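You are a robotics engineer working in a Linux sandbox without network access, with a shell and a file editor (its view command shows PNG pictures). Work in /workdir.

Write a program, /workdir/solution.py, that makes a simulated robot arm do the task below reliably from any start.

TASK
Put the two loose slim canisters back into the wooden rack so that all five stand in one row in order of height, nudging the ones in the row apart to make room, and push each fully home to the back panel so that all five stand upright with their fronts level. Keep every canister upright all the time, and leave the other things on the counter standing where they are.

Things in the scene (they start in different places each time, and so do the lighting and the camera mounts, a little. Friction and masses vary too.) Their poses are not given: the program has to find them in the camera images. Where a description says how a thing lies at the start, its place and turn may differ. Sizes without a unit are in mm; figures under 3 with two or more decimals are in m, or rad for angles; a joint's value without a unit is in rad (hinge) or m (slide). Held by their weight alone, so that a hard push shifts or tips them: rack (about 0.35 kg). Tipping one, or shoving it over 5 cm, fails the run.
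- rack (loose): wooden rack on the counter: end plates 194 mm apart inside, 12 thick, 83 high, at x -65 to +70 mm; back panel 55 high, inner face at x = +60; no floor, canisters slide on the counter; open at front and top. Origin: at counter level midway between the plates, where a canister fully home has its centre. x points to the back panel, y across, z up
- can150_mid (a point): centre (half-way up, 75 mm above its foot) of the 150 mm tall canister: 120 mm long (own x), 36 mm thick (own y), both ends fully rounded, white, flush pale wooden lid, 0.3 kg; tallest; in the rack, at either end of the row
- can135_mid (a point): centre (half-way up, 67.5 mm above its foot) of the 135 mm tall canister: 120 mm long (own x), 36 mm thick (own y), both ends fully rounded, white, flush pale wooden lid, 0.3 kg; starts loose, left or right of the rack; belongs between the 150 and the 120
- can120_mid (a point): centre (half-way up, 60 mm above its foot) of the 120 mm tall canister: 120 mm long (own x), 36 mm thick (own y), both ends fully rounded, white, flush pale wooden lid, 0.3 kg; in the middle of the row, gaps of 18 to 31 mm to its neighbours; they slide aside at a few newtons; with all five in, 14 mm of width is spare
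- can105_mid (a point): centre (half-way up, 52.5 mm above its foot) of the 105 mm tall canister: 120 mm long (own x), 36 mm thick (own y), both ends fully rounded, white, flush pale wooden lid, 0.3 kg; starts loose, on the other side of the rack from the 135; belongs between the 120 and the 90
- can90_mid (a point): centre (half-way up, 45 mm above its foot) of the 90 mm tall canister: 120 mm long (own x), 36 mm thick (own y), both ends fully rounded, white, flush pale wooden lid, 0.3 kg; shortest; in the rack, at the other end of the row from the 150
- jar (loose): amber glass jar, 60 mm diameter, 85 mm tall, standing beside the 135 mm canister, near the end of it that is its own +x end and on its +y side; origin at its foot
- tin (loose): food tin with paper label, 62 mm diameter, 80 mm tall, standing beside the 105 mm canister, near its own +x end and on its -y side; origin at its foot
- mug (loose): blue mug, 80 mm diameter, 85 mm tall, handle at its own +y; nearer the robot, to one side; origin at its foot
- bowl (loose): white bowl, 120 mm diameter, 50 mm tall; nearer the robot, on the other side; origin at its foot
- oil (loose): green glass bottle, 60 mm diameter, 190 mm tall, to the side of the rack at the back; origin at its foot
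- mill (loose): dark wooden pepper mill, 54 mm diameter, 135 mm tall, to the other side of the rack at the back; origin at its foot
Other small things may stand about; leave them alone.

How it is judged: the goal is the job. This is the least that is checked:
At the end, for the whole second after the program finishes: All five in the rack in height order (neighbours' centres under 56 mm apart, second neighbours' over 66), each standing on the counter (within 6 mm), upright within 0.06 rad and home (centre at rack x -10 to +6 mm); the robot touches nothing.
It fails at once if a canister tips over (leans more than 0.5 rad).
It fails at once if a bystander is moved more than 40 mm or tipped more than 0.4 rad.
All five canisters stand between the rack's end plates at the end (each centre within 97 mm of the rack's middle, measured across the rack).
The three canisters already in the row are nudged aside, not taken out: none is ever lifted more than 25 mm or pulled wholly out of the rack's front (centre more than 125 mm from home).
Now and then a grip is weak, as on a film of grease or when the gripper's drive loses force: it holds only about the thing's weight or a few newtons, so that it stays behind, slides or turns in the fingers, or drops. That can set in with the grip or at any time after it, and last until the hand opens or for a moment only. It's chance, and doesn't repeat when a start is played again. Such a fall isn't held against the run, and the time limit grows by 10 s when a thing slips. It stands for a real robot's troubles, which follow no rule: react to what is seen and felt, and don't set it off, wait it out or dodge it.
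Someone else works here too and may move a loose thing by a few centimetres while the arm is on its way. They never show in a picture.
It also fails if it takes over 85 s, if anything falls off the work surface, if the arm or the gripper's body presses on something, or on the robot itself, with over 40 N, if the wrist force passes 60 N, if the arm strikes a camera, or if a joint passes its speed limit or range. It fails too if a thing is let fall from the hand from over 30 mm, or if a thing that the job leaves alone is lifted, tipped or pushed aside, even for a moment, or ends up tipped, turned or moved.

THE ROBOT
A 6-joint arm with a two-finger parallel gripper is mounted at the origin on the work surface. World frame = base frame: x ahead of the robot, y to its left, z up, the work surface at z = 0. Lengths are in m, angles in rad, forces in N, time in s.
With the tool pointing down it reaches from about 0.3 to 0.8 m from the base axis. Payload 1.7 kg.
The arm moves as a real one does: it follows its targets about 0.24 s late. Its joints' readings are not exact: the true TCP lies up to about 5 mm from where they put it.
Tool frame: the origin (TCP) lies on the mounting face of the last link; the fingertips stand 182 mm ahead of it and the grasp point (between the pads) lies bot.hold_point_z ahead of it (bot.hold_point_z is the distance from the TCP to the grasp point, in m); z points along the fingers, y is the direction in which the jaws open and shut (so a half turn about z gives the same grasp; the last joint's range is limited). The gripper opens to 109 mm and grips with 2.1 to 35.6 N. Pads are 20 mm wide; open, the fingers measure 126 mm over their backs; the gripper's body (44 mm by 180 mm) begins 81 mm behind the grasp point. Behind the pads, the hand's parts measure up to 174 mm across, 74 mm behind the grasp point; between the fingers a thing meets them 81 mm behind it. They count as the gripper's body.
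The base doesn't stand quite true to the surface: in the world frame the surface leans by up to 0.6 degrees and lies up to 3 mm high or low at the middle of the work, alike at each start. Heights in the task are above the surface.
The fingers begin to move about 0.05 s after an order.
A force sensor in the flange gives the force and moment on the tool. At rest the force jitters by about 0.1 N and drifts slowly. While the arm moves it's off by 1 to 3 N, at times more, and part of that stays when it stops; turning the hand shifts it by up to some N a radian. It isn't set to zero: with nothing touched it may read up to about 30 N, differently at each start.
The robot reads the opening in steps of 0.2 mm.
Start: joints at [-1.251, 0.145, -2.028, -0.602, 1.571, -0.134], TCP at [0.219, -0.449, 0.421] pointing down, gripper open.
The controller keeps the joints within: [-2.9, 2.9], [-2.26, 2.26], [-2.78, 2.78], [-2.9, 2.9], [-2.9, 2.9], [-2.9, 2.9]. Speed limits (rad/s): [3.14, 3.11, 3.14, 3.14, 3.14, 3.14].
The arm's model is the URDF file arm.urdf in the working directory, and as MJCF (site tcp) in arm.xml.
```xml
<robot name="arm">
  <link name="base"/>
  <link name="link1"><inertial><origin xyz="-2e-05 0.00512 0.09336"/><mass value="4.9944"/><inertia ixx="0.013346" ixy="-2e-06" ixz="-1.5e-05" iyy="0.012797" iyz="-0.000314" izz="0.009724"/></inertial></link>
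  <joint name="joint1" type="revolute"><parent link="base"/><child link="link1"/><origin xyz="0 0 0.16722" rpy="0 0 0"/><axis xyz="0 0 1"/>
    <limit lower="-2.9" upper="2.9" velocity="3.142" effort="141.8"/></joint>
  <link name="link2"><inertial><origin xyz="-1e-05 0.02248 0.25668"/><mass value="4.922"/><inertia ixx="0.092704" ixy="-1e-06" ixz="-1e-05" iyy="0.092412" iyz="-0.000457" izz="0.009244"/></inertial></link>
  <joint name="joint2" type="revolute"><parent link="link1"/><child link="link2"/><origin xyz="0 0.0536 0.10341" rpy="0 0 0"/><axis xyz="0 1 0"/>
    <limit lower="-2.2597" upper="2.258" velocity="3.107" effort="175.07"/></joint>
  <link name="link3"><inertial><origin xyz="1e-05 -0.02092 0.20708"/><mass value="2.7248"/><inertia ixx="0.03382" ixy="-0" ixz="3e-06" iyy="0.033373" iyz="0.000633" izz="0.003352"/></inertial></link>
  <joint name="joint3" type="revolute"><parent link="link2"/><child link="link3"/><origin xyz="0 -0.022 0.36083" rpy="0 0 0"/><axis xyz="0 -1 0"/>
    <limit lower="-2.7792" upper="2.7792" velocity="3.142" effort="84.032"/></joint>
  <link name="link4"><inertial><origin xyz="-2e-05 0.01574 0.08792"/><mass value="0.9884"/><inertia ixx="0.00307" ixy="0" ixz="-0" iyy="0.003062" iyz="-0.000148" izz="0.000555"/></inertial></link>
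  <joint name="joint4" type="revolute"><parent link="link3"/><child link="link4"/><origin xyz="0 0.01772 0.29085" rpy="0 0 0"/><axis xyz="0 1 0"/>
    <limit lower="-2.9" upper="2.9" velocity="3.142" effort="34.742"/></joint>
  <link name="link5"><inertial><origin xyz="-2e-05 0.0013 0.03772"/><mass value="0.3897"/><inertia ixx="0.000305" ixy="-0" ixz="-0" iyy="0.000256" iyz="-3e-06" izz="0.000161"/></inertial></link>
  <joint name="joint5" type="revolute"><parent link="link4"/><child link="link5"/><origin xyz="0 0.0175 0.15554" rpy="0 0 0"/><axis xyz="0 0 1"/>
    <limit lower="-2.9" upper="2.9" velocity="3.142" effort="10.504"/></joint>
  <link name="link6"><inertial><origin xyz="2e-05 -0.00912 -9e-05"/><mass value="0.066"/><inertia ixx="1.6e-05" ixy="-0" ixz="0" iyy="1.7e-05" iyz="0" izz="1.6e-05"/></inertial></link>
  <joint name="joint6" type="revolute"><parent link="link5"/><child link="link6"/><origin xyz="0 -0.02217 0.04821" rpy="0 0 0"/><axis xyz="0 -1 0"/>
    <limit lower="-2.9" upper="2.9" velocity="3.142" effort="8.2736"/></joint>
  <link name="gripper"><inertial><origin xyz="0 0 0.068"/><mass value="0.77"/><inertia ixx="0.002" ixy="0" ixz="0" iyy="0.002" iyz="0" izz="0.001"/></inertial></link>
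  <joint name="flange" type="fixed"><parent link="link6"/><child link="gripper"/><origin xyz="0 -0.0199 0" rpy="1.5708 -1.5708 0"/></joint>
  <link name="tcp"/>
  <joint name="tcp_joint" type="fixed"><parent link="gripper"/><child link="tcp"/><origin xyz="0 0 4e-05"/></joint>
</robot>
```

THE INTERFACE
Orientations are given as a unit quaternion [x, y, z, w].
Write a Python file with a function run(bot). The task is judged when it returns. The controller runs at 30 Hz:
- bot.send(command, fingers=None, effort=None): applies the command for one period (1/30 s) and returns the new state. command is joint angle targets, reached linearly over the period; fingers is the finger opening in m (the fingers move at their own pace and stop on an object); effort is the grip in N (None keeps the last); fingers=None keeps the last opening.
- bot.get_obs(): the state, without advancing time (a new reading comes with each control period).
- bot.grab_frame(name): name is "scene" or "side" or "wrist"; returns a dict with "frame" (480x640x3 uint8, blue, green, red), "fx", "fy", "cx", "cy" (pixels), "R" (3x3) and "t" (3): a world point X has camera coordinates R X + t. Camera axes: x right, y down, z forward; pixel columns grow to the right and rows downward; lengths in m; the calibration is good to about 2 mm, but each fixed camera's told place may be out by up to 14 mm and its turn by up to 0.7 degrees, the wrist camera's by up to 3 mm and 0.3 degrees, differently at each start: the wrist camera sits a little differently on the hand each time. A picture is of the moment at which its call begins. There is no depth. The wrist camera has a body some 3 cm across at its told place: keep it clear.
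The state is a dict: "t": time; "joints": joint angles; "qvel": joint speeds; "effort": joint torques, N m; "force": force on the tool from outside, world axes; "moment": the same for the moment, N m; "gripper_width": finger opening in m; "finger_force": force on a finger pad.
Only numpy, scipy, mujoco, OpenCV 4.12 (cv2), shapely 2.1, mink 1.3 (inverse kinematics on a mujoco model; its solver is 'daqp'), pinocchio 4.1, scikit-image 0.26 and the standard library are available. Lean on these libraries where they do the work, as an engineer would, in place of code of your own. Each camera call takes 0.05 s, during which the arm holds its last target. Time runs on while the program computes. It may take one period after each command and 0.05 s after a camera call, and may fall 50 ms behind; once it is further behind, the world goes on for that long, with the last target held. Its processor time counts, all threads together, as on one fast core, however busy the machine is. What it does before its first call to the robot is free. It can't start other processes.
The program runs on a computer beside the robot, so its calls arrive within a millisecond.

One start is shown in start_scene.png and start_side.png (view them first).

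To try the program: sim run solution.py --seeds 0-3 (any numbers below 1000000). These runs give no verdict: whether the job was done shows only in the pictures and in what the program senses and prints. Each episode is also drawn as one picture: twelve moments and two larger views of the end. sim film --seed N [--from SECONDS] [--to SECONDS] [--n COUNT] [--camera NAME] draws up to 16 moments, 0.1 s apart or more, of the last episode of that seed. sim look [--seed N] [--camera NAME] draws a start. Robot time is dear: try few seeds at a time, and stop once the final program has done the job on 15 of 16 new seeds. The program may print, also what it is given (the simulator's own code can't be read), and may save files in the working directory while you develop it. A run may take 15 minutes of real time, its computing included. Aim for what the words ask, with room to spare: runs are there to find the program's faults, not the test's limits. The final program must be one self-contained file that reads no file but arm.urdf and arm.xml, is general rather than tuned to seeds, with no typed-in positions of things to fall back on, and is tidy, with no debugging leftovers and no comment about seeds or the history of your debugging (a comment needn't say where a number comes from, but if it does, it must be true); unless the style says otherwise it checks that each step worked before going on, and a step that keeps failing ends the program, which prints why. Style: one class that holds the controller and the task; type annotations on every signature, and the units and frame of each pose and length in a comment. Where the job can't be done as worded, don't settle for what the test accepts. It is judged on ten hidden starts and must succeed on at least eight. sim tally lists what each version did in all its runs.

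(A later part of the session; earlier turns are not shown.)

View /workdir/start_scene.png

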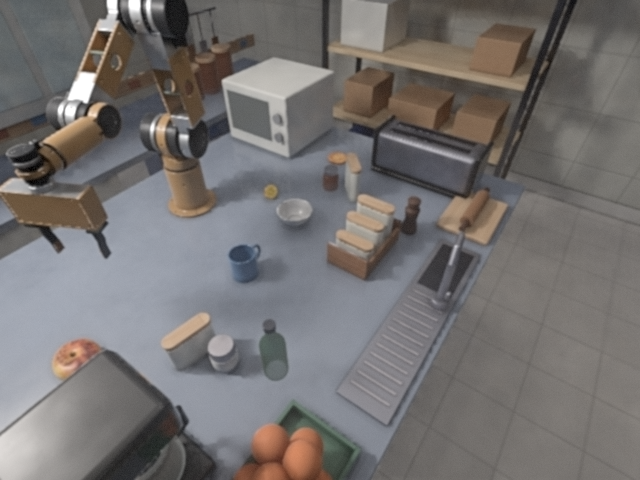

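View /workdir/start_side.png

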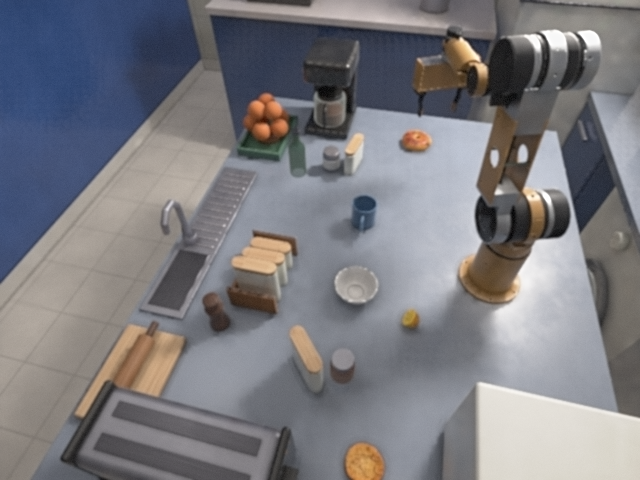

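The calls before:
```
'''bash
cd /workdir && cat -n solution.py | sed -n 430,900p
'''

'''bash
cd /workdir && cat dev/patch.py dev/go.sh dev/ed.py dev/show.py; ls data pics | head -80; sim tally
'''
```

```text
   430	        self.recent.extend([self.command] * self.recent.maxlen)
   431	        self.wait(0.4)
   432	
   433	    def settle(self) -> None:
   434	        """Wait, briefly, until the hand stands within half a millimetre of where it was sent."""
   435	        for _ in range(12):
   436	            if np.abs(self.measured_hand() - self.hand)[:3].max() < 0.0005:
   437	                return
   438	            self.step(self.hand)
   439	
   440	    def wrist_force(self) -> Array:
   441	        """Force on the tool (N) in the hand frame, in which the sensor's offset stays put."""
   442	        force = np.asarray(self.state["force"])
   443	        return np.r_[force[:2] @ rot2(self.measured_hand()[3]), force[2]]
   444	
   445	    def move(self, waypoints: Sequence[Array], speed: float, watch: Callable[[], bool] | None = None,
   446	             every: int = 6) -> bool:
   447	        """Take the hand smoothly through world poses at `speed` (m/s), calling `watch` every so many periods.
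   448	
   449	        Stops and returns False on a bump, on a failing grip, or if `watch` returns False."""
   450	        path = np.array([self.hand, *waypoints])
   451	        legs = np.diff(path, axis=0)
   452	        turn_rate = min(1.3, 6.5 * speed)  # rad/s
   453	        times = np.r_[0, np.cumsum(np.maximum(np.linalg.norm(legs[:, :3], axis=1) / speed,
   454	                                              np.abs(legs[:, 3]) / turn_rate) + 1e-6)]
   455	        ramp = np.hanning(round(RATE * (0.28 + 0.6 * speed)) + 2)[1:-1]
   456	        ticks = np.arange(1 - len(ramp), times[-1] * RATE + len(ramp) + 2) / RATE
   457	        poses = np.stack([np.convolve(np.interp(ticks, times, column), ramp / ramp.sum(), "valid")
   458	                          for column in path.T], axis=1)
   459	        resting, trusted = self.wrist_force(), self.held and self.gripping()
   460	        for tick, pose in enumerate(poses):
   461	            self.step(pose)
   462	            trouble, push = None, self.wrist_force() - resting
   463	            lighter = self.held and push[2] > 2.0 and tick % 2  # N; worth an early look
   464	            if np.linalg.norm(push) > BUMP:
   465	                trouble = "the hand bumped into something"
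   466	            elif trusted and not self.gripping():
   467	                trouble = "the grip has weakened"
   468	            elif watch and (lighter or tick % every == every - 1) and not watch():
   469	                trouble = "the canister is not where it should be"
   470	            if trouble:
   471	                self.halt()
   472	                return self.setback(trouble)
   473	        return True
   474	
   475	    def travel(self, goal: Array, speed: float = FAST) -> bool:
   476	        """Take the empty hand to a world pose, keeping the fingertips above all canisters."""
   477	        clear = self.ground + 0.150 + HOVER
   478	        far = np.linalg.norm(goal[:2] - self.hand[:2]) > 0.13
   479	        clear += 0.045 * far
   480	        over = [at_height(pose, max(pose[2], clear)) for pose in (self.hand, goal)]
   481	        return self.move([*over, goal], speed if far else BRISK)
   482	
   483	    def fingers(self, opening: float, effort: float = GRIP) -> None:
   484	        """Order an opening (m) and wait for the fingers to come to rest."""
   485	        self.opening, self.effort = opening, effort
   486	        self.wait(0.1)
   487	        for _ in range(30):
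   488	            width = self.state["gripper_width"]
   489	            self.step(self.hand)
   490	            if abs(self.state["gripper_width"] - width) < 0.0005:
   491	                return
   492	
   493	    def gripping(self) -> bool:
   494	        """Whether the fingers stand a canister's thickness apart and press about as hard as ordered."""
   495	        return abs(self.state["gripper_width"] - 2 * RADIUS) < 0.002 and self.state["finger_force"] > 0.7 * self.effort
   496	
   497	    def empty_handed(self) -> bool:
   498	        return self.state["gripper_width"] < RADIUS
   499	
   500	    def setback(self, what: str) -> bool:
   501	        print(f"{self.state['t']:.1f} s: {what}")
   502	        return False
   503	
   504	    # ------------------------------------------------------------ seeing
   505	
   506	    def look(self) -> View:
   507	        self.state = self.bot.get_obs()
   508	        view = make_view(self.bot.grab_frame("wrist"), self.measured_hand(), self.state["gripper_width"], self.tint)
   509	        self.tint = view["tint"]
   510	        return view
   511	
   512	    def fit_lid(self, view: View, height: int, free: Sequence[int]) -> tuple[Array, float, float]:
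   513	        """`fit_outline` for a canister's lid, from where it is expected, leaving out where wood meets wood."""
   514	        guess = compose(view["hand"], self.in_hand) if height == self.held else self.cans[height]
   515	        wood, in_front = np.zeros_like(view["blind"]), np.zeros_like(view["blind"])
   516	        for part in RACK_PARTS:
   517	            paint(wood, view, place(part, self.rack), 0)
   518	        for other, pose in {**self.cans, height: guess}.items():
   519	            paint(in_front, view, place(BODIES[other], pose), 0)
   520	        wood[in_front == 1] = 0
   521	        for other in set(self.cans) - {height}:
   522	            paint(wood, view, place(LIDS[other], self.cans[other]), 0)
   523	        hidden = view["blind"] | cv2.dilate(wood, np.ones((5, 5)))
   524	        return fit_outline(view, "paleness", [LIDS[height]], guess, hidden, free)
   525	
   526	    def track(self, view: View, height: int, free: Sequence[int] = (0, 1, 2, 3)) -> bool:
   527	        """Update the `free` entries of a canister's pose if its lid shows close to where it is expected."""
   528	        pose, quality, visible = self.fit_lid(view, height, free)
   529	        its_height = height == self.held or abs(pose[2] - self.cans[height][2]) < 0.009
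   530	        good = quality > 0.65 and visible > 0.1 and its_height
   531	        if good:
   532	            self.cans[height] = pose
   533	        return good
   534	
   535	    def track_rack(self, view: View) -> bool:
   536	        """Update the rack's pose. Glints on the end plates look like edges, so try several starts."""
   537	        hidden = view["blind"].copy()
   538	        for height, pose in self.cans.items():
   539	            paint(hidden, view, place(BODIES[height], pose), 4)
   540	        guesses = [compose(at_height(self.rack, self.ground), (0, y, 0, 0)) for y in np.linspace(-0.012, 0.012, 5)]
   541	        pose, quality, visible = max((fit_outline(view, "warmth", RACK_PARTS, guess, hidden, PLANAR) for guess in guesses),
   542	                                     key=lambda fit: fit[1] * fit[2])
   543	        good = quality > 0.5 and visible > 0.15
   544	        if good:
   545	            self.rack = pose
   546	        return good
   547	
   548	    def row(self) -> list[int]:
   549	        return sorted(set(self.cans) - self.loose, reverse=True)
   550	
   551	    def in_rack(self, height: int) -> Array:
   552	        """A canister's pose in the rack frame."""
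   553	        return relative(self.rack, self.cans[height])
   554	
   555	    def survey(self) -> bool:
   556	        """Sweep the camera over the counter; find the five canisters and tell which is which."""
   557	        views: list[View] = []
   558	
   559	        def collect() -> bool:
   560	            views.append(self.look())
   561	            return True
   562	
   563	        bearings = np.linspace(-0.85, 0.75, 12) * (1 if self.hand[1] < 0 else -1)
   564	        arc = [np.array([0.56 * np.cos(b), 0.56 * np.sin(b), SURVEY_Z, b]) for b in bearings]
   565	        self.move([at_height(self.hand, max(self.hand[2], OVERVIEW_Z + 0.02)), *arc], FAST, collect, every=9)
   566	        groups: list[list[Array]] = []
   567	        for lid in (lid for view in views[1:] for lid in find_lids(view)):
   568	            group = next((g for g in groups if np.linalg.norm(g[0][:2] - lid[:2]) < 0.04), None)
   569	            if group is None:
   570	                groups.append([lid])
   571	            else:
   572	                group.append(facing(lid, group[0][3]))
   573	        if len(groups) < 5:
   574	            return self.setback(f"only {len(groups)} canisters found")
   575	        lids = [np.median(group, axis=0) for group in sorted(groups, key=len)[-5:]]
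   576	        middle = min(lids, key=lambda a: sorted(np.linalg.norm(a[:2] - b[:2]) for b in lids)[2])
   577	        lids.sort(key=lambda lid: np.linalg.norm(lid[:2] - middle[:2]))
   578	        by_height = [*sorted(lids[:3], key=lambda lid: lid[2]), *sorted(lids[3:], key=lambda lid: lid[2])]
   579	        self.cans = {h: lid - (0, 0, h / 1000, 0) for h, lid in zip((90, 120, 150, 105, 135), by_height)}
   580	        self.loose = {105, 135}
   581	        self.rack = facing(self.cans[120], 0.0)
   582	        self.ground = float(np.median([self.cans[h][2] for h in self.row()]))
   583	        self.tall_side = int(np.sign(self.in_rack(150)[1]))
   584	        return True
   585	
   586	    def inspect_rack(self) -> bool:
   587	        """Measure the rack and its row from above the short end, where no lid hides another."""
   588	        lookout = compose(at_height(self.rack, self.ground), (-0.05, -0.06 * self.tall_side, OVERVIEW_Z, 0))
   589	        if np.abs(lookout - self.hand).max() > 0.01:
   590	            self.travel(lookout)
   591	            self.settle()
   592	        view = self.look()
   593	        if self.measure_row(view):
   594	            return True
   595	        found = {min(LIDS, key=lambda h: abs(self.ground + h / 1000 - lid[2])): lid for lid in find_lids(view)}
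   596	        found = {h: facing(at_height(lid, self.ground), self.cans[h][3]) for h, lid in found.items()
   597	                 if h in self.row() and np.linalg.norm(lid[:2] - self.cans[h][:2]) < 0.07}
   598	        if found:  # the rack has been moved with its row
   599	            height = max(found)
   600	            before = self.cans[height]
   601	            self.rack = compose(found[height], relative(before, self.rack))
   602	            self.cans.update({h: compose(found[height], relative(before, self.cans[h])) for h in self.row()} | found)
   603	        return self.measure_row(view) or self.setback("the rack and its row are not to be made out")
   604	
   605	    def measure_row(self, view: View) -> bool:
   606	        for height in self.row():
   607	            self.cans[height] = facing(at_height(self.cans[height], self.ground), self.rack[3])
   608	        return all([self.track(view, height, PLANAR) for height in self.row()]) and self.track_rack(view)
   609	
   610	    def find_again(self, view: View, height: int) -> bool:
   611	        """Update a loose canister's pose, even if it has been moved."""
   612	        if self.track(view, height):
   613	            return True
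   614	        last = self.cans[height]
   615	        lids = [lid - (0, 0, height / 1000, 0) for lid in find_lids(view)]
   616	        lids = [lid for lid in lids if abs(lid[2] - last[2]) < 0.012]
   617	        if lids:
   618	            self.cans[height] = facing(min(lids, key=lambda lid: np.linalg.norm(lid[:2] - last[:2])), last[3])
   619	        return bool(lids)
   620	
   621	    # ------------------------------------------------------------ gripping
   622	
   623	    def grip(self, height: int, behind: float, depth: float) -> bool:
   624	        """Grip a canister `behind` its centre and `depth` below its lid (m), looking before closing in."""
   625	        def hand_at(above_lid: float) -> Array:
   626	            return compose(self.cans[height], (-behind, -self.skew, height / 1000 + above_lid, 0))
   627	
   628	        def unmoved() -> bool:
   629	            expected = self.cans[height]
   630	            return self.track(self.look(), height) and np.linalg.norm(self.cans[height][:2] - expected[:2]) < 0.006
   631	
   632	        self.opening, self.effort = OPEN, GRIP
   633	        if not self.travel(hand_at(HOVER), BRISK):
   634	            return False
   635	        self.settle()
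   636	        if not unmoved():
   637	            return self.setback(f"the {height} mm canister has been moved")
   638	        if not self.move([hand_at(HOVER - 0.008), hand_at(-depth)], STEADY, unmoved, every=4):
   639	            return False
   640	        self.fingers(0.0)
   641	        view, standing = self.look(), self.cans[height][2]
   642	        self.cans[height] = np.r_[self.cans[height][:3], view["hand"][3]]  # the pads have squared it
   643	        if not (self.gripping() and self.track(view, height, POSITION)):
   644	            return self.setback(f"the grip on the {height} mm canister is no good")
   645	        self.held, self.in_hand = height, relative(view["hand"], self.cans[height])
   646	        self.skew = self.in_hand[1]
   647	        if height not in self.loose:
   648	            self.ground = standing
   649	        return True
   650	
   651	    def firmly_held(self) -> bool:
   652	        """Whether the held canister still sits in the fingers as it did, as far as can be seen and felt."""
   653	        view = self.look()
   654	        pose, quality, visible = self.fit_lid(view, self.held, POSITION)
   655	        slip = np.linalg.norm((relative(view["hand"], pose) - self.in_hand)[:3])
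   656	        self.cans[self.held] = compose(view["hand"], self.in_hand)
   657	        return self.gripping() and (visible < 0.15 or (quality > 0.6 and slip < 0.004))
   658	
   659	    def gauge_grip(self) -> None:
   660	        """Measure afresh how the held canister sits in the fingers."""
   661	        view = self.look()
   662	        if self.track(view, self.held, POSITION):
   663	            self.in_hand = relative(view["hand"], self.cans[self.held])
   664	
   665	    def shift(self, poses: Sequence[Array], speed: float, watch: Callable[[], bool] | None = None) -> bool:
   666	        """Take the held canister through world poses."""
   667	        hands = [pose - np.r_[0, 0, self.in_hand[2:]] for pose in poses]
   668	        return self.move([compose(hand, np.r_[-self.in_hand[:2], 0, 0]) for hand in hands], speed, watch)
   669	
   670	    def put_down(self, pose: Array) -> bool:
   671	        """Stand the held canister at a world pose just below it, and let go. The grip is eased
   672	        first, so that the canister gives in the fingers if it meets the counter early."""
   673	        self.effort = SOFT_GRIP
   674	        done = self.shift([pose + (0, 0, 0.0005, 0)], CAREFUL)
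   675	        self.settle()
   676	        self.cans[self.held] = at_height(compose(self.measured_hand(), self.in_hand), pose[2])
   677	        self.release()
   678	        return done
   679	
   680	    def release(self) -> None:
   681	        """Open the fingers if there is something between them."""
   682	        self.held = None
   683	        if self.opening == 0 and not self.empty_handed():
   684	            self.fingers(OPEN - 0.004)
   685	
   686	    def back_off(self) -> None:
   687	        """Let go, and rise clear of the canisters."""
   688	        self.release()
   689	        self.move([at_height(self.hand, max(self.hand[2], self.ground + OVERVIEW_Z))], BRISK)
   690	
   691	    # ------------------------------------------------------------ making room
   692	
   693	    def slide(self, height: int, stops: Sequence[float]) -> bool:
   694	        """Grip a canister of the row, ease it off the counter, and take it to each of `stops` (rack y, m)."""
   695	        if not self.grip(height, 0.0, DEPTH - 0.003):
   696	            return False
   697	        x, y, z, _ = self.in_rack(height)
   698	        lifted = [compose(self.rack, (min(x, -0.002), across, z + 0.004, 0)) for across in (y, *stops)]
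   699	        for leg in [lifted[:2], *([pose] for pose in lifted[2:])]:
   700	            if not self.shift(leg, CAREFUL):
   701	                return False
   702	        self.gauge_grip()
   703	        return self.put_down(compose(self.rack, (0, stops[-1], z, 0)))
   704	
   705	    def gap(self, height: int) -> float:
   706	        """Width (m) of the gap in which a loose canister belongs."""
   707	        taller, shorter = NEIGHBOURS[height]
   708	        return abs(self.in_rack(taller)[1] - self.in_rack(shorter)[1]) - 2 * RADIUS
   709	
   710	    def gaps_open(self) -> bool:
   711	        return min(self.gap(135), self.gap(105)) > 2 * RADIUS + 0.002
   712	
   713	    def make_room(self) -> bool:
   714	        """Slide the tallest to its end plate, then push the shortest to the other with the middle one."""
   715	        if not self.inspect_rack():
   716	            return False
   717	        if self.gaps_open():
   718	            return True
   719	        side, end = self.tall_side, INSIDE - RADIUS  # rack y of a canister touching the end plate
   720	        if side * self.in_rack(150)[1] < end - 0.003 and not self.slide(150, [side * (end - 0.0015)]):
   721	            return False
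   722	        if not self.slide(120, [-side * (end - 2 * RADIUS - 0.0005), -side * 0.001]):
   723	            return False
   724	        self.cans[90] = compose(self.rack, (self.in_rack(90)[0], -side * end, 0, 0))
   725	        return self.inspect_rack() and (self.gaps_open() or self.setback("the gaps are still too narrow"))
   726	
   727	    # ------------------------------------------------------------ fetching
   728	
   729	    def home(self, height: int) -> Array:
   730	        """World pose in the middle of a loose canister's gap, against the back panel."""
   731	        return compose(self.rack, (0, np.mean([self.in_rack(h)[1] for h in NEIGHBOURS[height]]), 0, 0))
   732	
   733	    def entered(self, height: int) -> bool:
   734	        """Whether a canister stands far enough into its gap to be pushed home."""
   735	        x, y, _, yaw = relative(self.home(height), self.cans[height])
   736	        return x > ENTERED and abs(y) < 0.006 and abs(yaw) < 0.1
   737	
   738	    def scout(self, height: int) -> list[View]:
   739	        """Fly from the rack to above a loose canister, taking pictures of the counter between."""
   740	        views: list[View] = []
   741	
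   742	        def collect() -> bool:
   743	            views.append(self.look())
   744	            return True
   745	
   746	        self.opening = 0.0
   747	        can = self.cans[height]
   748	        self.cans[height] = facing(can, (np.arctan2(can[1], can[0]) + self.rack[3]) / 2)
   749	        front = compose(self.rack, (-0.23, -0.04 * np.sign(self.in_rack(height)[1]), MAP_Z, 0))
   750	        above = compose(at_height(self.cans[height], MAP_Z), (-0.05, 0, 0, 0))
   751	        self.move([front, above], 0.8 * FAST, collect, every=7)
   752	        self.settle()
   753	        collect()
   754	        return views
   755	
   756	    def chart(self, height: int, views: list[View]) -> Chart:
   757	        """Map the counter between a loose canister and the rack."""
   758	        ends = np.array([self.cans[height][:2], compose(self.rack, (MOUTH, 0, 0, 0))[:2]])
   759	        corner = ends.min(axis=0) - 0.25
   760	        shape = np.ceil((np.ptp(ends, axis=0) + 0.5) / CELL).astype(int)
   761	        solid = [place(part, self.rack) for part in RACK_PARTS]
   762	        solid += [place(BODIES[h], pose) for h, pose in self.cans.items() if h != height]
   763	        maps, tall = obstacle_maps(views, [*solid, place(BODIES[height], self.cans[height])], self.ground, corner, shape)
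   764	        outside = ~footprints([place(np.concatenate(RACK_PARTS), self.rack)], corner, shape)
   765	        others = [distances(blocked & outside) for blocked in maps]
   766	        solids = [distances(footprints([s for s in solid if s[:, 2].max() > self.ground + level - MARGIN], corner, shape))
   767	                  for level in LEVELS]
   768	        return {"corner": corner,  # world x, y of cell [0, 0]
   769	                "levels": [np.minimum(a, b + CELL) for a, b in zip(others, solids)],  # known things need less room
   770	                "bystanders": others[0], "tall": distances(tall & outside)}
   771	
   772	    def plan_carry(self, height: int, chart: Chart) -> Plan:
   773	        """Plan to carry a canister as low as it can go, so that a slip leaves it standing."""
   774	        corner, start, home = chart["corner"], self.cans[height][PLANAR], self.home(height)
   775	        spine = np.c_[np.linspace(-SPINE, SPINE, 5), np.zeros(5)]
   776	
   777	        def hand_room(states: Array, behind: float, level: float) -> Array:
   778	            """Room (m) between the gripper's body and tall things."""
   779	            if level + height / 1000 - DEPTH + BODY_Z > TALL_Z:
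   780	                return np.ones(states.shape[:-1])
   781	            across = np.c_[np.full(5, -behind), np.linspace(-0.07, 0.07, 5)]
   782	            return room_at(chart["tall"], corner, states, across) - 0.025
   783	
   784	        def rooms(states: Array) -> Array:
   785	            """Room (m) round the canister and the hand, at each level."""
   786	            return np.array([np.minimum(room_at(room, corner, states, spine) - RADIUS, hand_room(states, TAIL_GRIP / 2, level))
   787	                             for room, level in zip(chart["levels"], LEVELS)])
   788	
   789	        def margins(states: Array) -> Array:
   790	            """Room (m) needed. Where the canister stands it does fit, whatever the map says."""
   791	            away = np.linalg.norm((states - start) * (1, 1, SPINE), axis=-1)
   792	            return np.minimum(MARGIN, room_at(chart["levels"][0], corner, start, spine) - RADIUS - 0.003 + 0.3 * away)
   793	
   794	        def cost(states: Array) -> Array:
   795	            least = margins(states) + 0.0025
   796	            return np.min([base + (np.maximum(0.035 - room, 0) / 0.01) ** 2 + 1e3 * (room < least)
   797	                           for base, room in zip(LEVEL_COSTS, rooms(states))], axis=0)
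   798	
   799	        def entry_room(slant: float) -> Array:
   800	            """Room (m) to bystanders along the way in."""
   801	            return room_at(chart["bystanders"], corner, entry_path(home, slant, HAND_STOP)[:, PLANAR], spine) - RADIUS
   802	
   803	        slant = max(SLANTS, key=lambda angle: min(entry_room(angle).min(), 2 * MARGIN))
   804	        over_something = entry_room(slant).min() < MARGIN
   805	        slant = 0.0 if over_something else slant
   806	        states = cheapest_path(start, entry_path(home, slant, HAND_STOP)[0, PLANAR], cost)
   807	        path = stepped_path(states, np.take(LEVELS, np.argmax(rooms(states) >= margins(states), axis=0)))
   808	        cramped = hand_room(start, TAIL_GRIP, 0) < 0.005
   809	        balanced = path[:, 2].max() > LEVELS[0]  # gripped in the middle it cannot swing in a weak grip
   810	        if cramped:
   811	            balanced = hand_room(start, 0, 0) > hand_room(start, TAIL_GRIP, 0)
   812	        return {"path": path,  # world poses, but with z above the counter
   813	                "slant": slant,
   814	                "behind": 0.0 if balanced and entry_room(slant)[-1] > MARGIN else TAIL_GRIP,
   815	                "depth": SHALLOW if cramped else DEPTH}
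   816	
   817	    def fetch(self, height: int) -> bool:
   818	        """Bring a loose canister into the front of its gap and stand it there."""
   819	        if not self.inspect_rack():
   820	            return False
   821	        views = self.scout(height)
   822	        if not self.find_again(views[-1], height):
   823	            return self.setback(f"the {height} mm canister is not to be seen")
   824	        chart = self.chart(height, views)
   825	        for _ in range(3):
   826	            if self.entered(height):
   827	                break
   828	            plan = self.plan_carry(height, chart)
   829	            if not self.grip(height, plan["behind"], plan["depth"]):
   830	                return False
   831	            if self.carry(plan["path"]):
   832	                if not self.run_in(plan["slant"]):
   833	                    return False
   834	            elif not self.find_again(self.look(), height):
   835	                return False
   836	        if self.entered(height):
   837	            self.loose.discard(height)
   838	        return height not in self.loose
   839	
   840	    def carry(self, path: Array) -> bool:
   841	        """Take the held canister along its path, watching how it sits in the fingers."""
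   842	        start = self.cans[self.held]
   843	        path[0, PLANAR] = start[PLANAR]
   844	        counter = np.column_stack([path[:, :2], np.linspace(start[2], self.ground, len(path)), path[:, 3]])
   845	        landings = np.r_[counter[:1], counter[path[:, 2] <= LEVELS[0]]]
   846	        path[:, 2] += counter[:, 2]
   847	        lifted = self.shift([start + (0, 0, LEVELS[0], 0)], CAREFUL)
   848	        if lifted and not self.firmly_held():
   849	            lifted = self.setback("the canister has stayed behind")
   850	        return (lifted and self.shift(path, CARRY, self.firmly_held)) or self.rescue(landings)
   851	
   852	    def run_in(self, slant: float) -> bool:
   853	        """From the mouth of its gap, take the held canister in as far as the fingers can go."""
   854	        height, mouth = self.held, compose(self.hand, self.in_hand)
   855	        view = self.look()
   856	        row_seen = all([self.track(view, h, (0, 1)) for h in NEIGHBOURS[height]])
   857	        entry = entry_path(self.home(height), slant, HAND_STOP + self.in_hand[0])
   858	        if not row_seen:
   859	            self.setback("the row has been moved")
   860	            return self.rescue(entry[-1:])
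   861	        way_in = [*(at_height(pose, mouth[2]) for pose in entry), entry[-1] + (0, 0, LEVELS[0], 0)]
   862	        if not self.shift(way_in, STEADY, self.firmly_held):
   863	            return self.rescue(entry[-1:])
   864	        return self.put_down(entry[-1])
   865	
   866	    def rescue(self, landings: Array) -> bool:
   867	        """Stand a slipping canister down: where it is if it is low, or else on the nearest of
   868	        `landings` (free world poses on the counter). Then lift the hand off it."""
   869	        height = self.held
   870	        self.gauge_grip()
   871	        now = compose(self.hand, self.in_hand)
   872	        landing = min(landings, key=lambda pose: np.linalg.norm(pose[:2] - now[:2]))
   873	        self.cans[height] = at_height(now, landing[2])
   874	        if not self.empty_handed():
   875	            if now[2] > landing[2] + 2 * LEVELS[0]:
   876	                self.shift([at_height(landing, now[2]), landing + (0, 0, LEVELS[0], 0)], CARRY)
   877	                self.gauge_grip()
   878	            self.put_down(at_height(compose(self.hand, self.in_hand), landing[2]))
   879	        self.back_off()
   880	        return self.setback(f"the {height} mm canister had to be put down")
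   881	
   882	    # ------------------------------------------------------------ pushing home
   883	
   884	    def push_home(self, height: int) -> bool:
   885	        """Push a canister of the row to the back panel with the shut fingers."""
   886	        def hand_at(x: float, y: float) -> Array:
   887	            """World pose of the hand when it has pushed the canister's centre to rack x, its near end at rack y."""
   888	            return compose(self.rack, (x - self.push_reach, y - self.skew, height / 1000 - SHALLOW, 0))
   889	
   890	        over = self.ground + (height + 15) / 1000 + 0.012
   891	        above = at_height(hand_at(*self.in_rack(height)[:2] - (0.012, 0)), over)
   892	        if not self.move([at_height(self.hand, max(self.hand[2], over)), above], BRISK):
   893	            return False
   894	        self.fingers(0.0)
   895	        if not self.track(self.look(), height, PLANAR):
   896	            return self.setback(f"the {height} mm canister has been moved")
   897	        x, y, _, yaw = self.in_rack(height)
   898	        if not self.move([hand_at(x - 0.012, y - SPINE * yaw)], STEADY):
   899	            return False
   900	        if x < -0.025:
```

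```text

# ---- development logging
import pickle as _pk, os as _os, time as _tm, traceback as _tb
np.set_printoptions(precision=4,suppress=True,linewidth=160)
_L={'log':[],'shots':[],'fits':[],'plans':[],'ev':[]}
class _Bot:
    def __init__(s,b): s.b=b
    def get_obs(s): return s.b.get_obs()
    def send(s,c,f=None,e=None):
        o=s.b.send(c,f,e); r=_L['r']
        _L['log'].append(np.r_[o['t'],r.hand,o['joints'],o['force'],o['gripper_width'],o['finger_force'],r.held or 0,f,e,o['moment']]); return o
    def grab_frame(s,n):
        o=s.b.get_obs(); f=s.b.grab_frame(n); _L['shots'].append(dict(f,time=o['t'],w=o['gripper_width'],hand=_L['r'].measured_hand())); return f
_fit=fit_outline
def fit_outline(view,ch,parts,guess,hidden,*a):
    r=_fit(view,ch,parts,guess,hidden,*a); _L['fits'].append((len(_L['shots'])-1,ch,parts,np.array(guess),r)); return r
_ch=CanisterRacker.chart
def _chart(s,h,v):
    c=_ch(s,h,v); c['shot']=len(_L['shots']); c['n']=len(v); return c
CanisterRacker.chart=_chart
_pc=CanisterRacker.plan_carry
def _plan(s,h,c):
    t=_tm.process_time(); r=_pc(s,h,c); P=r['path']
    _L['plans'].append(dict(chart=c,maps=c['levels'],tall=c['tall'],corner=c['corner'],shot=c['shot'],n=c['n'],path=P.copy(),cans=dict(s.cans),rack=s.rack,h=h,ground=s.ground,slant=r['slant'],home=s.home(h)))
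    print('  %.1f plan %.2fs'%(s.state['t'],_tm.process_time()-t),h,'n',len(P),'levels',sorted(set(P[:,2].round(3).tolist())),'raised',int((P[:,2]>0.02).sum()),r['slant'],r['behind'],r['depth']); return r
CanisterRacker.plan_carry=_plan
_fa=CanisterRacker.find_again
def _find(s,v,h):
    a=s.cans[h]; r=_fa(s,v,h); d=(s.cans[h]-a)*1000
    if np.abs(d[:2]).max()>6: print('  MOVED',h,d.round(0))
    return r
CanisterRacker.find_again=_find
_ir=CanisterRacker.inspect_rack
def _insp(s):
    r=_ir(s); (not r or len(s.loose)!=1) and print('  %.1f rack'%s.state['t'],(s.rack*1000).round(1),' '.join('%d:(%.1f %.1f %.0f)'%(h,*(s.in_rack(h)*1000)[[0,1,3]]) for h in s.row()),'skew %.1f reach %.1f'%(s.skew*1e3,s.push_reach*1e3)); return r
CanisterRacker.inspect_rack=_insp
def run(bot):
    cv2.setNumThreads(1)
    r=CanisterRacker(_Bot(bot)); _L['r']=r; tag=int(abs(r.state['force'][0])*1e4%1e5); print('tag',tag)
    try: r.do_job()
    except RuntimeError as e: print('Stopped:',e)
    except Exception: print(_tb.format_exc())
    finally:
        print('end %.1f'%r.state['t'])
        del _L['r']
        for s in _L['shots']: s['frame']=cv2.imencode('.png',s['frame'],[cv2.IMWRITE_PNG_COMPRESSION,1])[1]
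        _pk.dump(_L,open('data/r_%d.pkl'%tag,'wb'))
#!/bin/bash
cd /workdir; cat solution.py dev/patch.py > dev/logged.py
sim run dev/logged.py --seeds $1 | tee dev/last.txt
python - <<'P'
import re,os
s=None
for l in open('dev/last.txt'):
    m=re.match(r'seed (\d+):',l)
    if m: s=m[1]
    m=re.match(r'\s+tag (\d+)',l)
    if m and os.path.exists(f'data/r_{m[1]}.pkl'): os.rename(f'data/r_{m[1]}.pkl',f'data/run{s}.pkl')
P
s=open('solution.py').read()
def rep(a,b):
    global s
    assert s.count(a)==1,(s.count(a),a)
    s=s.replace(a,b)
def between(a,b,new):
    global s
    i=s.index(a); j=s.index(b,i); s=s[:i]+new+s[j:]
def save(): open('solution.py','w').write(s)
import sys,pickle; sys.path.insert(0,'.')
from solution import *
np.set_printoptions(precision=4,suppress=True,linewidth=160)
def load(seed):
    L=pickle.load(open(f'data/run{seed}.pkl','rb'))
    for s in L['shots']: s['frame']=cv2.imdecode(s['frame'],1)
    return L
def view(L,i):
    s0=L['shots'][0]; t=make_view(s0,s0['hand'],s0['w'],None)['tint']; s=L['shots'][i]
    return make_view(s,s['hand'],s['w'],t)
def draw(L,i,verbose=True):
    s=L['shots'][i]; v=view(L,i); im=s['frame'].copy()
    im[cv2.morphologyEx(v['blind'],cv2.MORPH_GRADIENT,np.ones((2,2)))>0]=255
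    for k,ch,parts,g,(p,q,vis) in L['fits']:
        if k!=i: continue
        if verbose: print(i,'%.1f'%s['time'],ch,int(parts[0][:,2].max()*1000+.5),(p*1000).round(1),'d',((p-g)*1000).round(1),'q %.2f vis %.2f'%(q,vis))
        pts,_=silhouette(v,parts,p)
        for u,w in project(v,place(pts,p)): cv2.circle(im,(int(round(u)),int(round(w))),1,(0,255,0) if q>.7 else (0,0,255),-1)
    cv2.putText(im,'%d t=%.1f'%(i,s['time']),(10,465),0,.8,(255,255,255),2)
    return im
def tile(ims,n=3):
    ims=list(ims)
    while len(ims)%n: ims.append(ims[0]*0)
    return np.vstack([np.hstack(ims[i:i+n]) for i in range(0,len(ims),n)])
if __name__=='__main__':
    L=load(sys.argv[1]); print([(i,round(s['time'],1)) for i,s in enumerate(L['shots'])])
    cv2.imwrite('m.png',tile([draw(L,int(i)) for i in sys.argv[2:]]))
data:
first.pkl
id.pkl
run0.pkl
run1.pkl
run10.pkl
run11.pkl
run12.pkl
run13.pkl
run2.pkl
run3.pkl
run4.pkl
run5.pkl
run6.pkl
run7.pkl
run8.pkl
run9.pkl
s0.pkl
s1.pkl
s2.pkl
s3.pkl
s4.pkl
s5.pkl
s6.pkl
s7.pkl

pics:
film_10_3.png
film_11_1.png
film_12_1.png
film_13_1.png
film_17_0.png
film_17_1.png
film_17_2.png
film_17_3.png
film_21_0.png
film_21_1.png
film_21_2.png
film_21_3.png
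film_26_3.png
film_26_4.png
film_26_5.png
film_26_6.png
film_26_7.png
film_27_6.png
film_33_10.png
film_33_11.png
film_33_12.png
film_33_13.png
film_33_8.png
film_33_9.png
film_9_0.png
film_9_1.png
film_9_2.png
film_9_3.png
film_9_4.png
film_9_5.png
film_9_6.png
film_9_7.png
look_1.png
look_2.png
look_3.png
look_4.png
look_5.png
look_6.png
look_7.png
part_0_0.png
version 1, dev/survey.py: 1 runs, on seeds 0; peak wrist force 0 N, highest fall 0 mm, largest shift of a thing to be left alone 0 mm
version 2, dev/survey.py: 8 runs, on seeds 0-7; peak wrist force 1 N, highest fall 0 mm, largest shift of a thing to be left alone 0 mm
version 3, dev/ident.py: 1 runs, on seeds 3; peak wrist force 1 N, highest fall 0 mm, largest shift of a thing to be left alone 0 mm
version 4, dev/logged.py: 1 runs, on seeds 1; peak wrist force 2 N, highest fall 0 mm, largest shift of a thing to be left alone 0 mm
version 5, dev/logged.py: 1 runs, on seeds 1; peak wrist force 2 N, highest fall 0 mm, largest shift of a thing to be left alone 0 mm
version 6, dev/logged.py: 1 runs, on seeds 1; peak wrist force 7 N, highest fall 0 mm, largest shift of a thing to be left alone 0 mm
version 7, dev/logged.py: 4 runs, on seeds 0-3; peak wrist force 7 N, highest fall 1 mm, largest shift of a thing to be left alone 0 mm
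version 8, dev/logged.py: 4 runs, on seeds 0-3; peak wrist force 8 N, highest fall 0 mm, largest shift of a thing to be left alone 0 mm
version 9, dev/logged.py: 5 runs, on seeds 3-7; peak wrist force 11 N, highest fall 0 mm, largest shift of a thing to be left alone 0 mm
version 10, dev/logged.py: 7 runs, on seeds 6,8-13; peak wrist force 11 N, highest fall 1 mm, largest shift of a thing to be left alone 0 mm
The program as it stands hasn't run.
```

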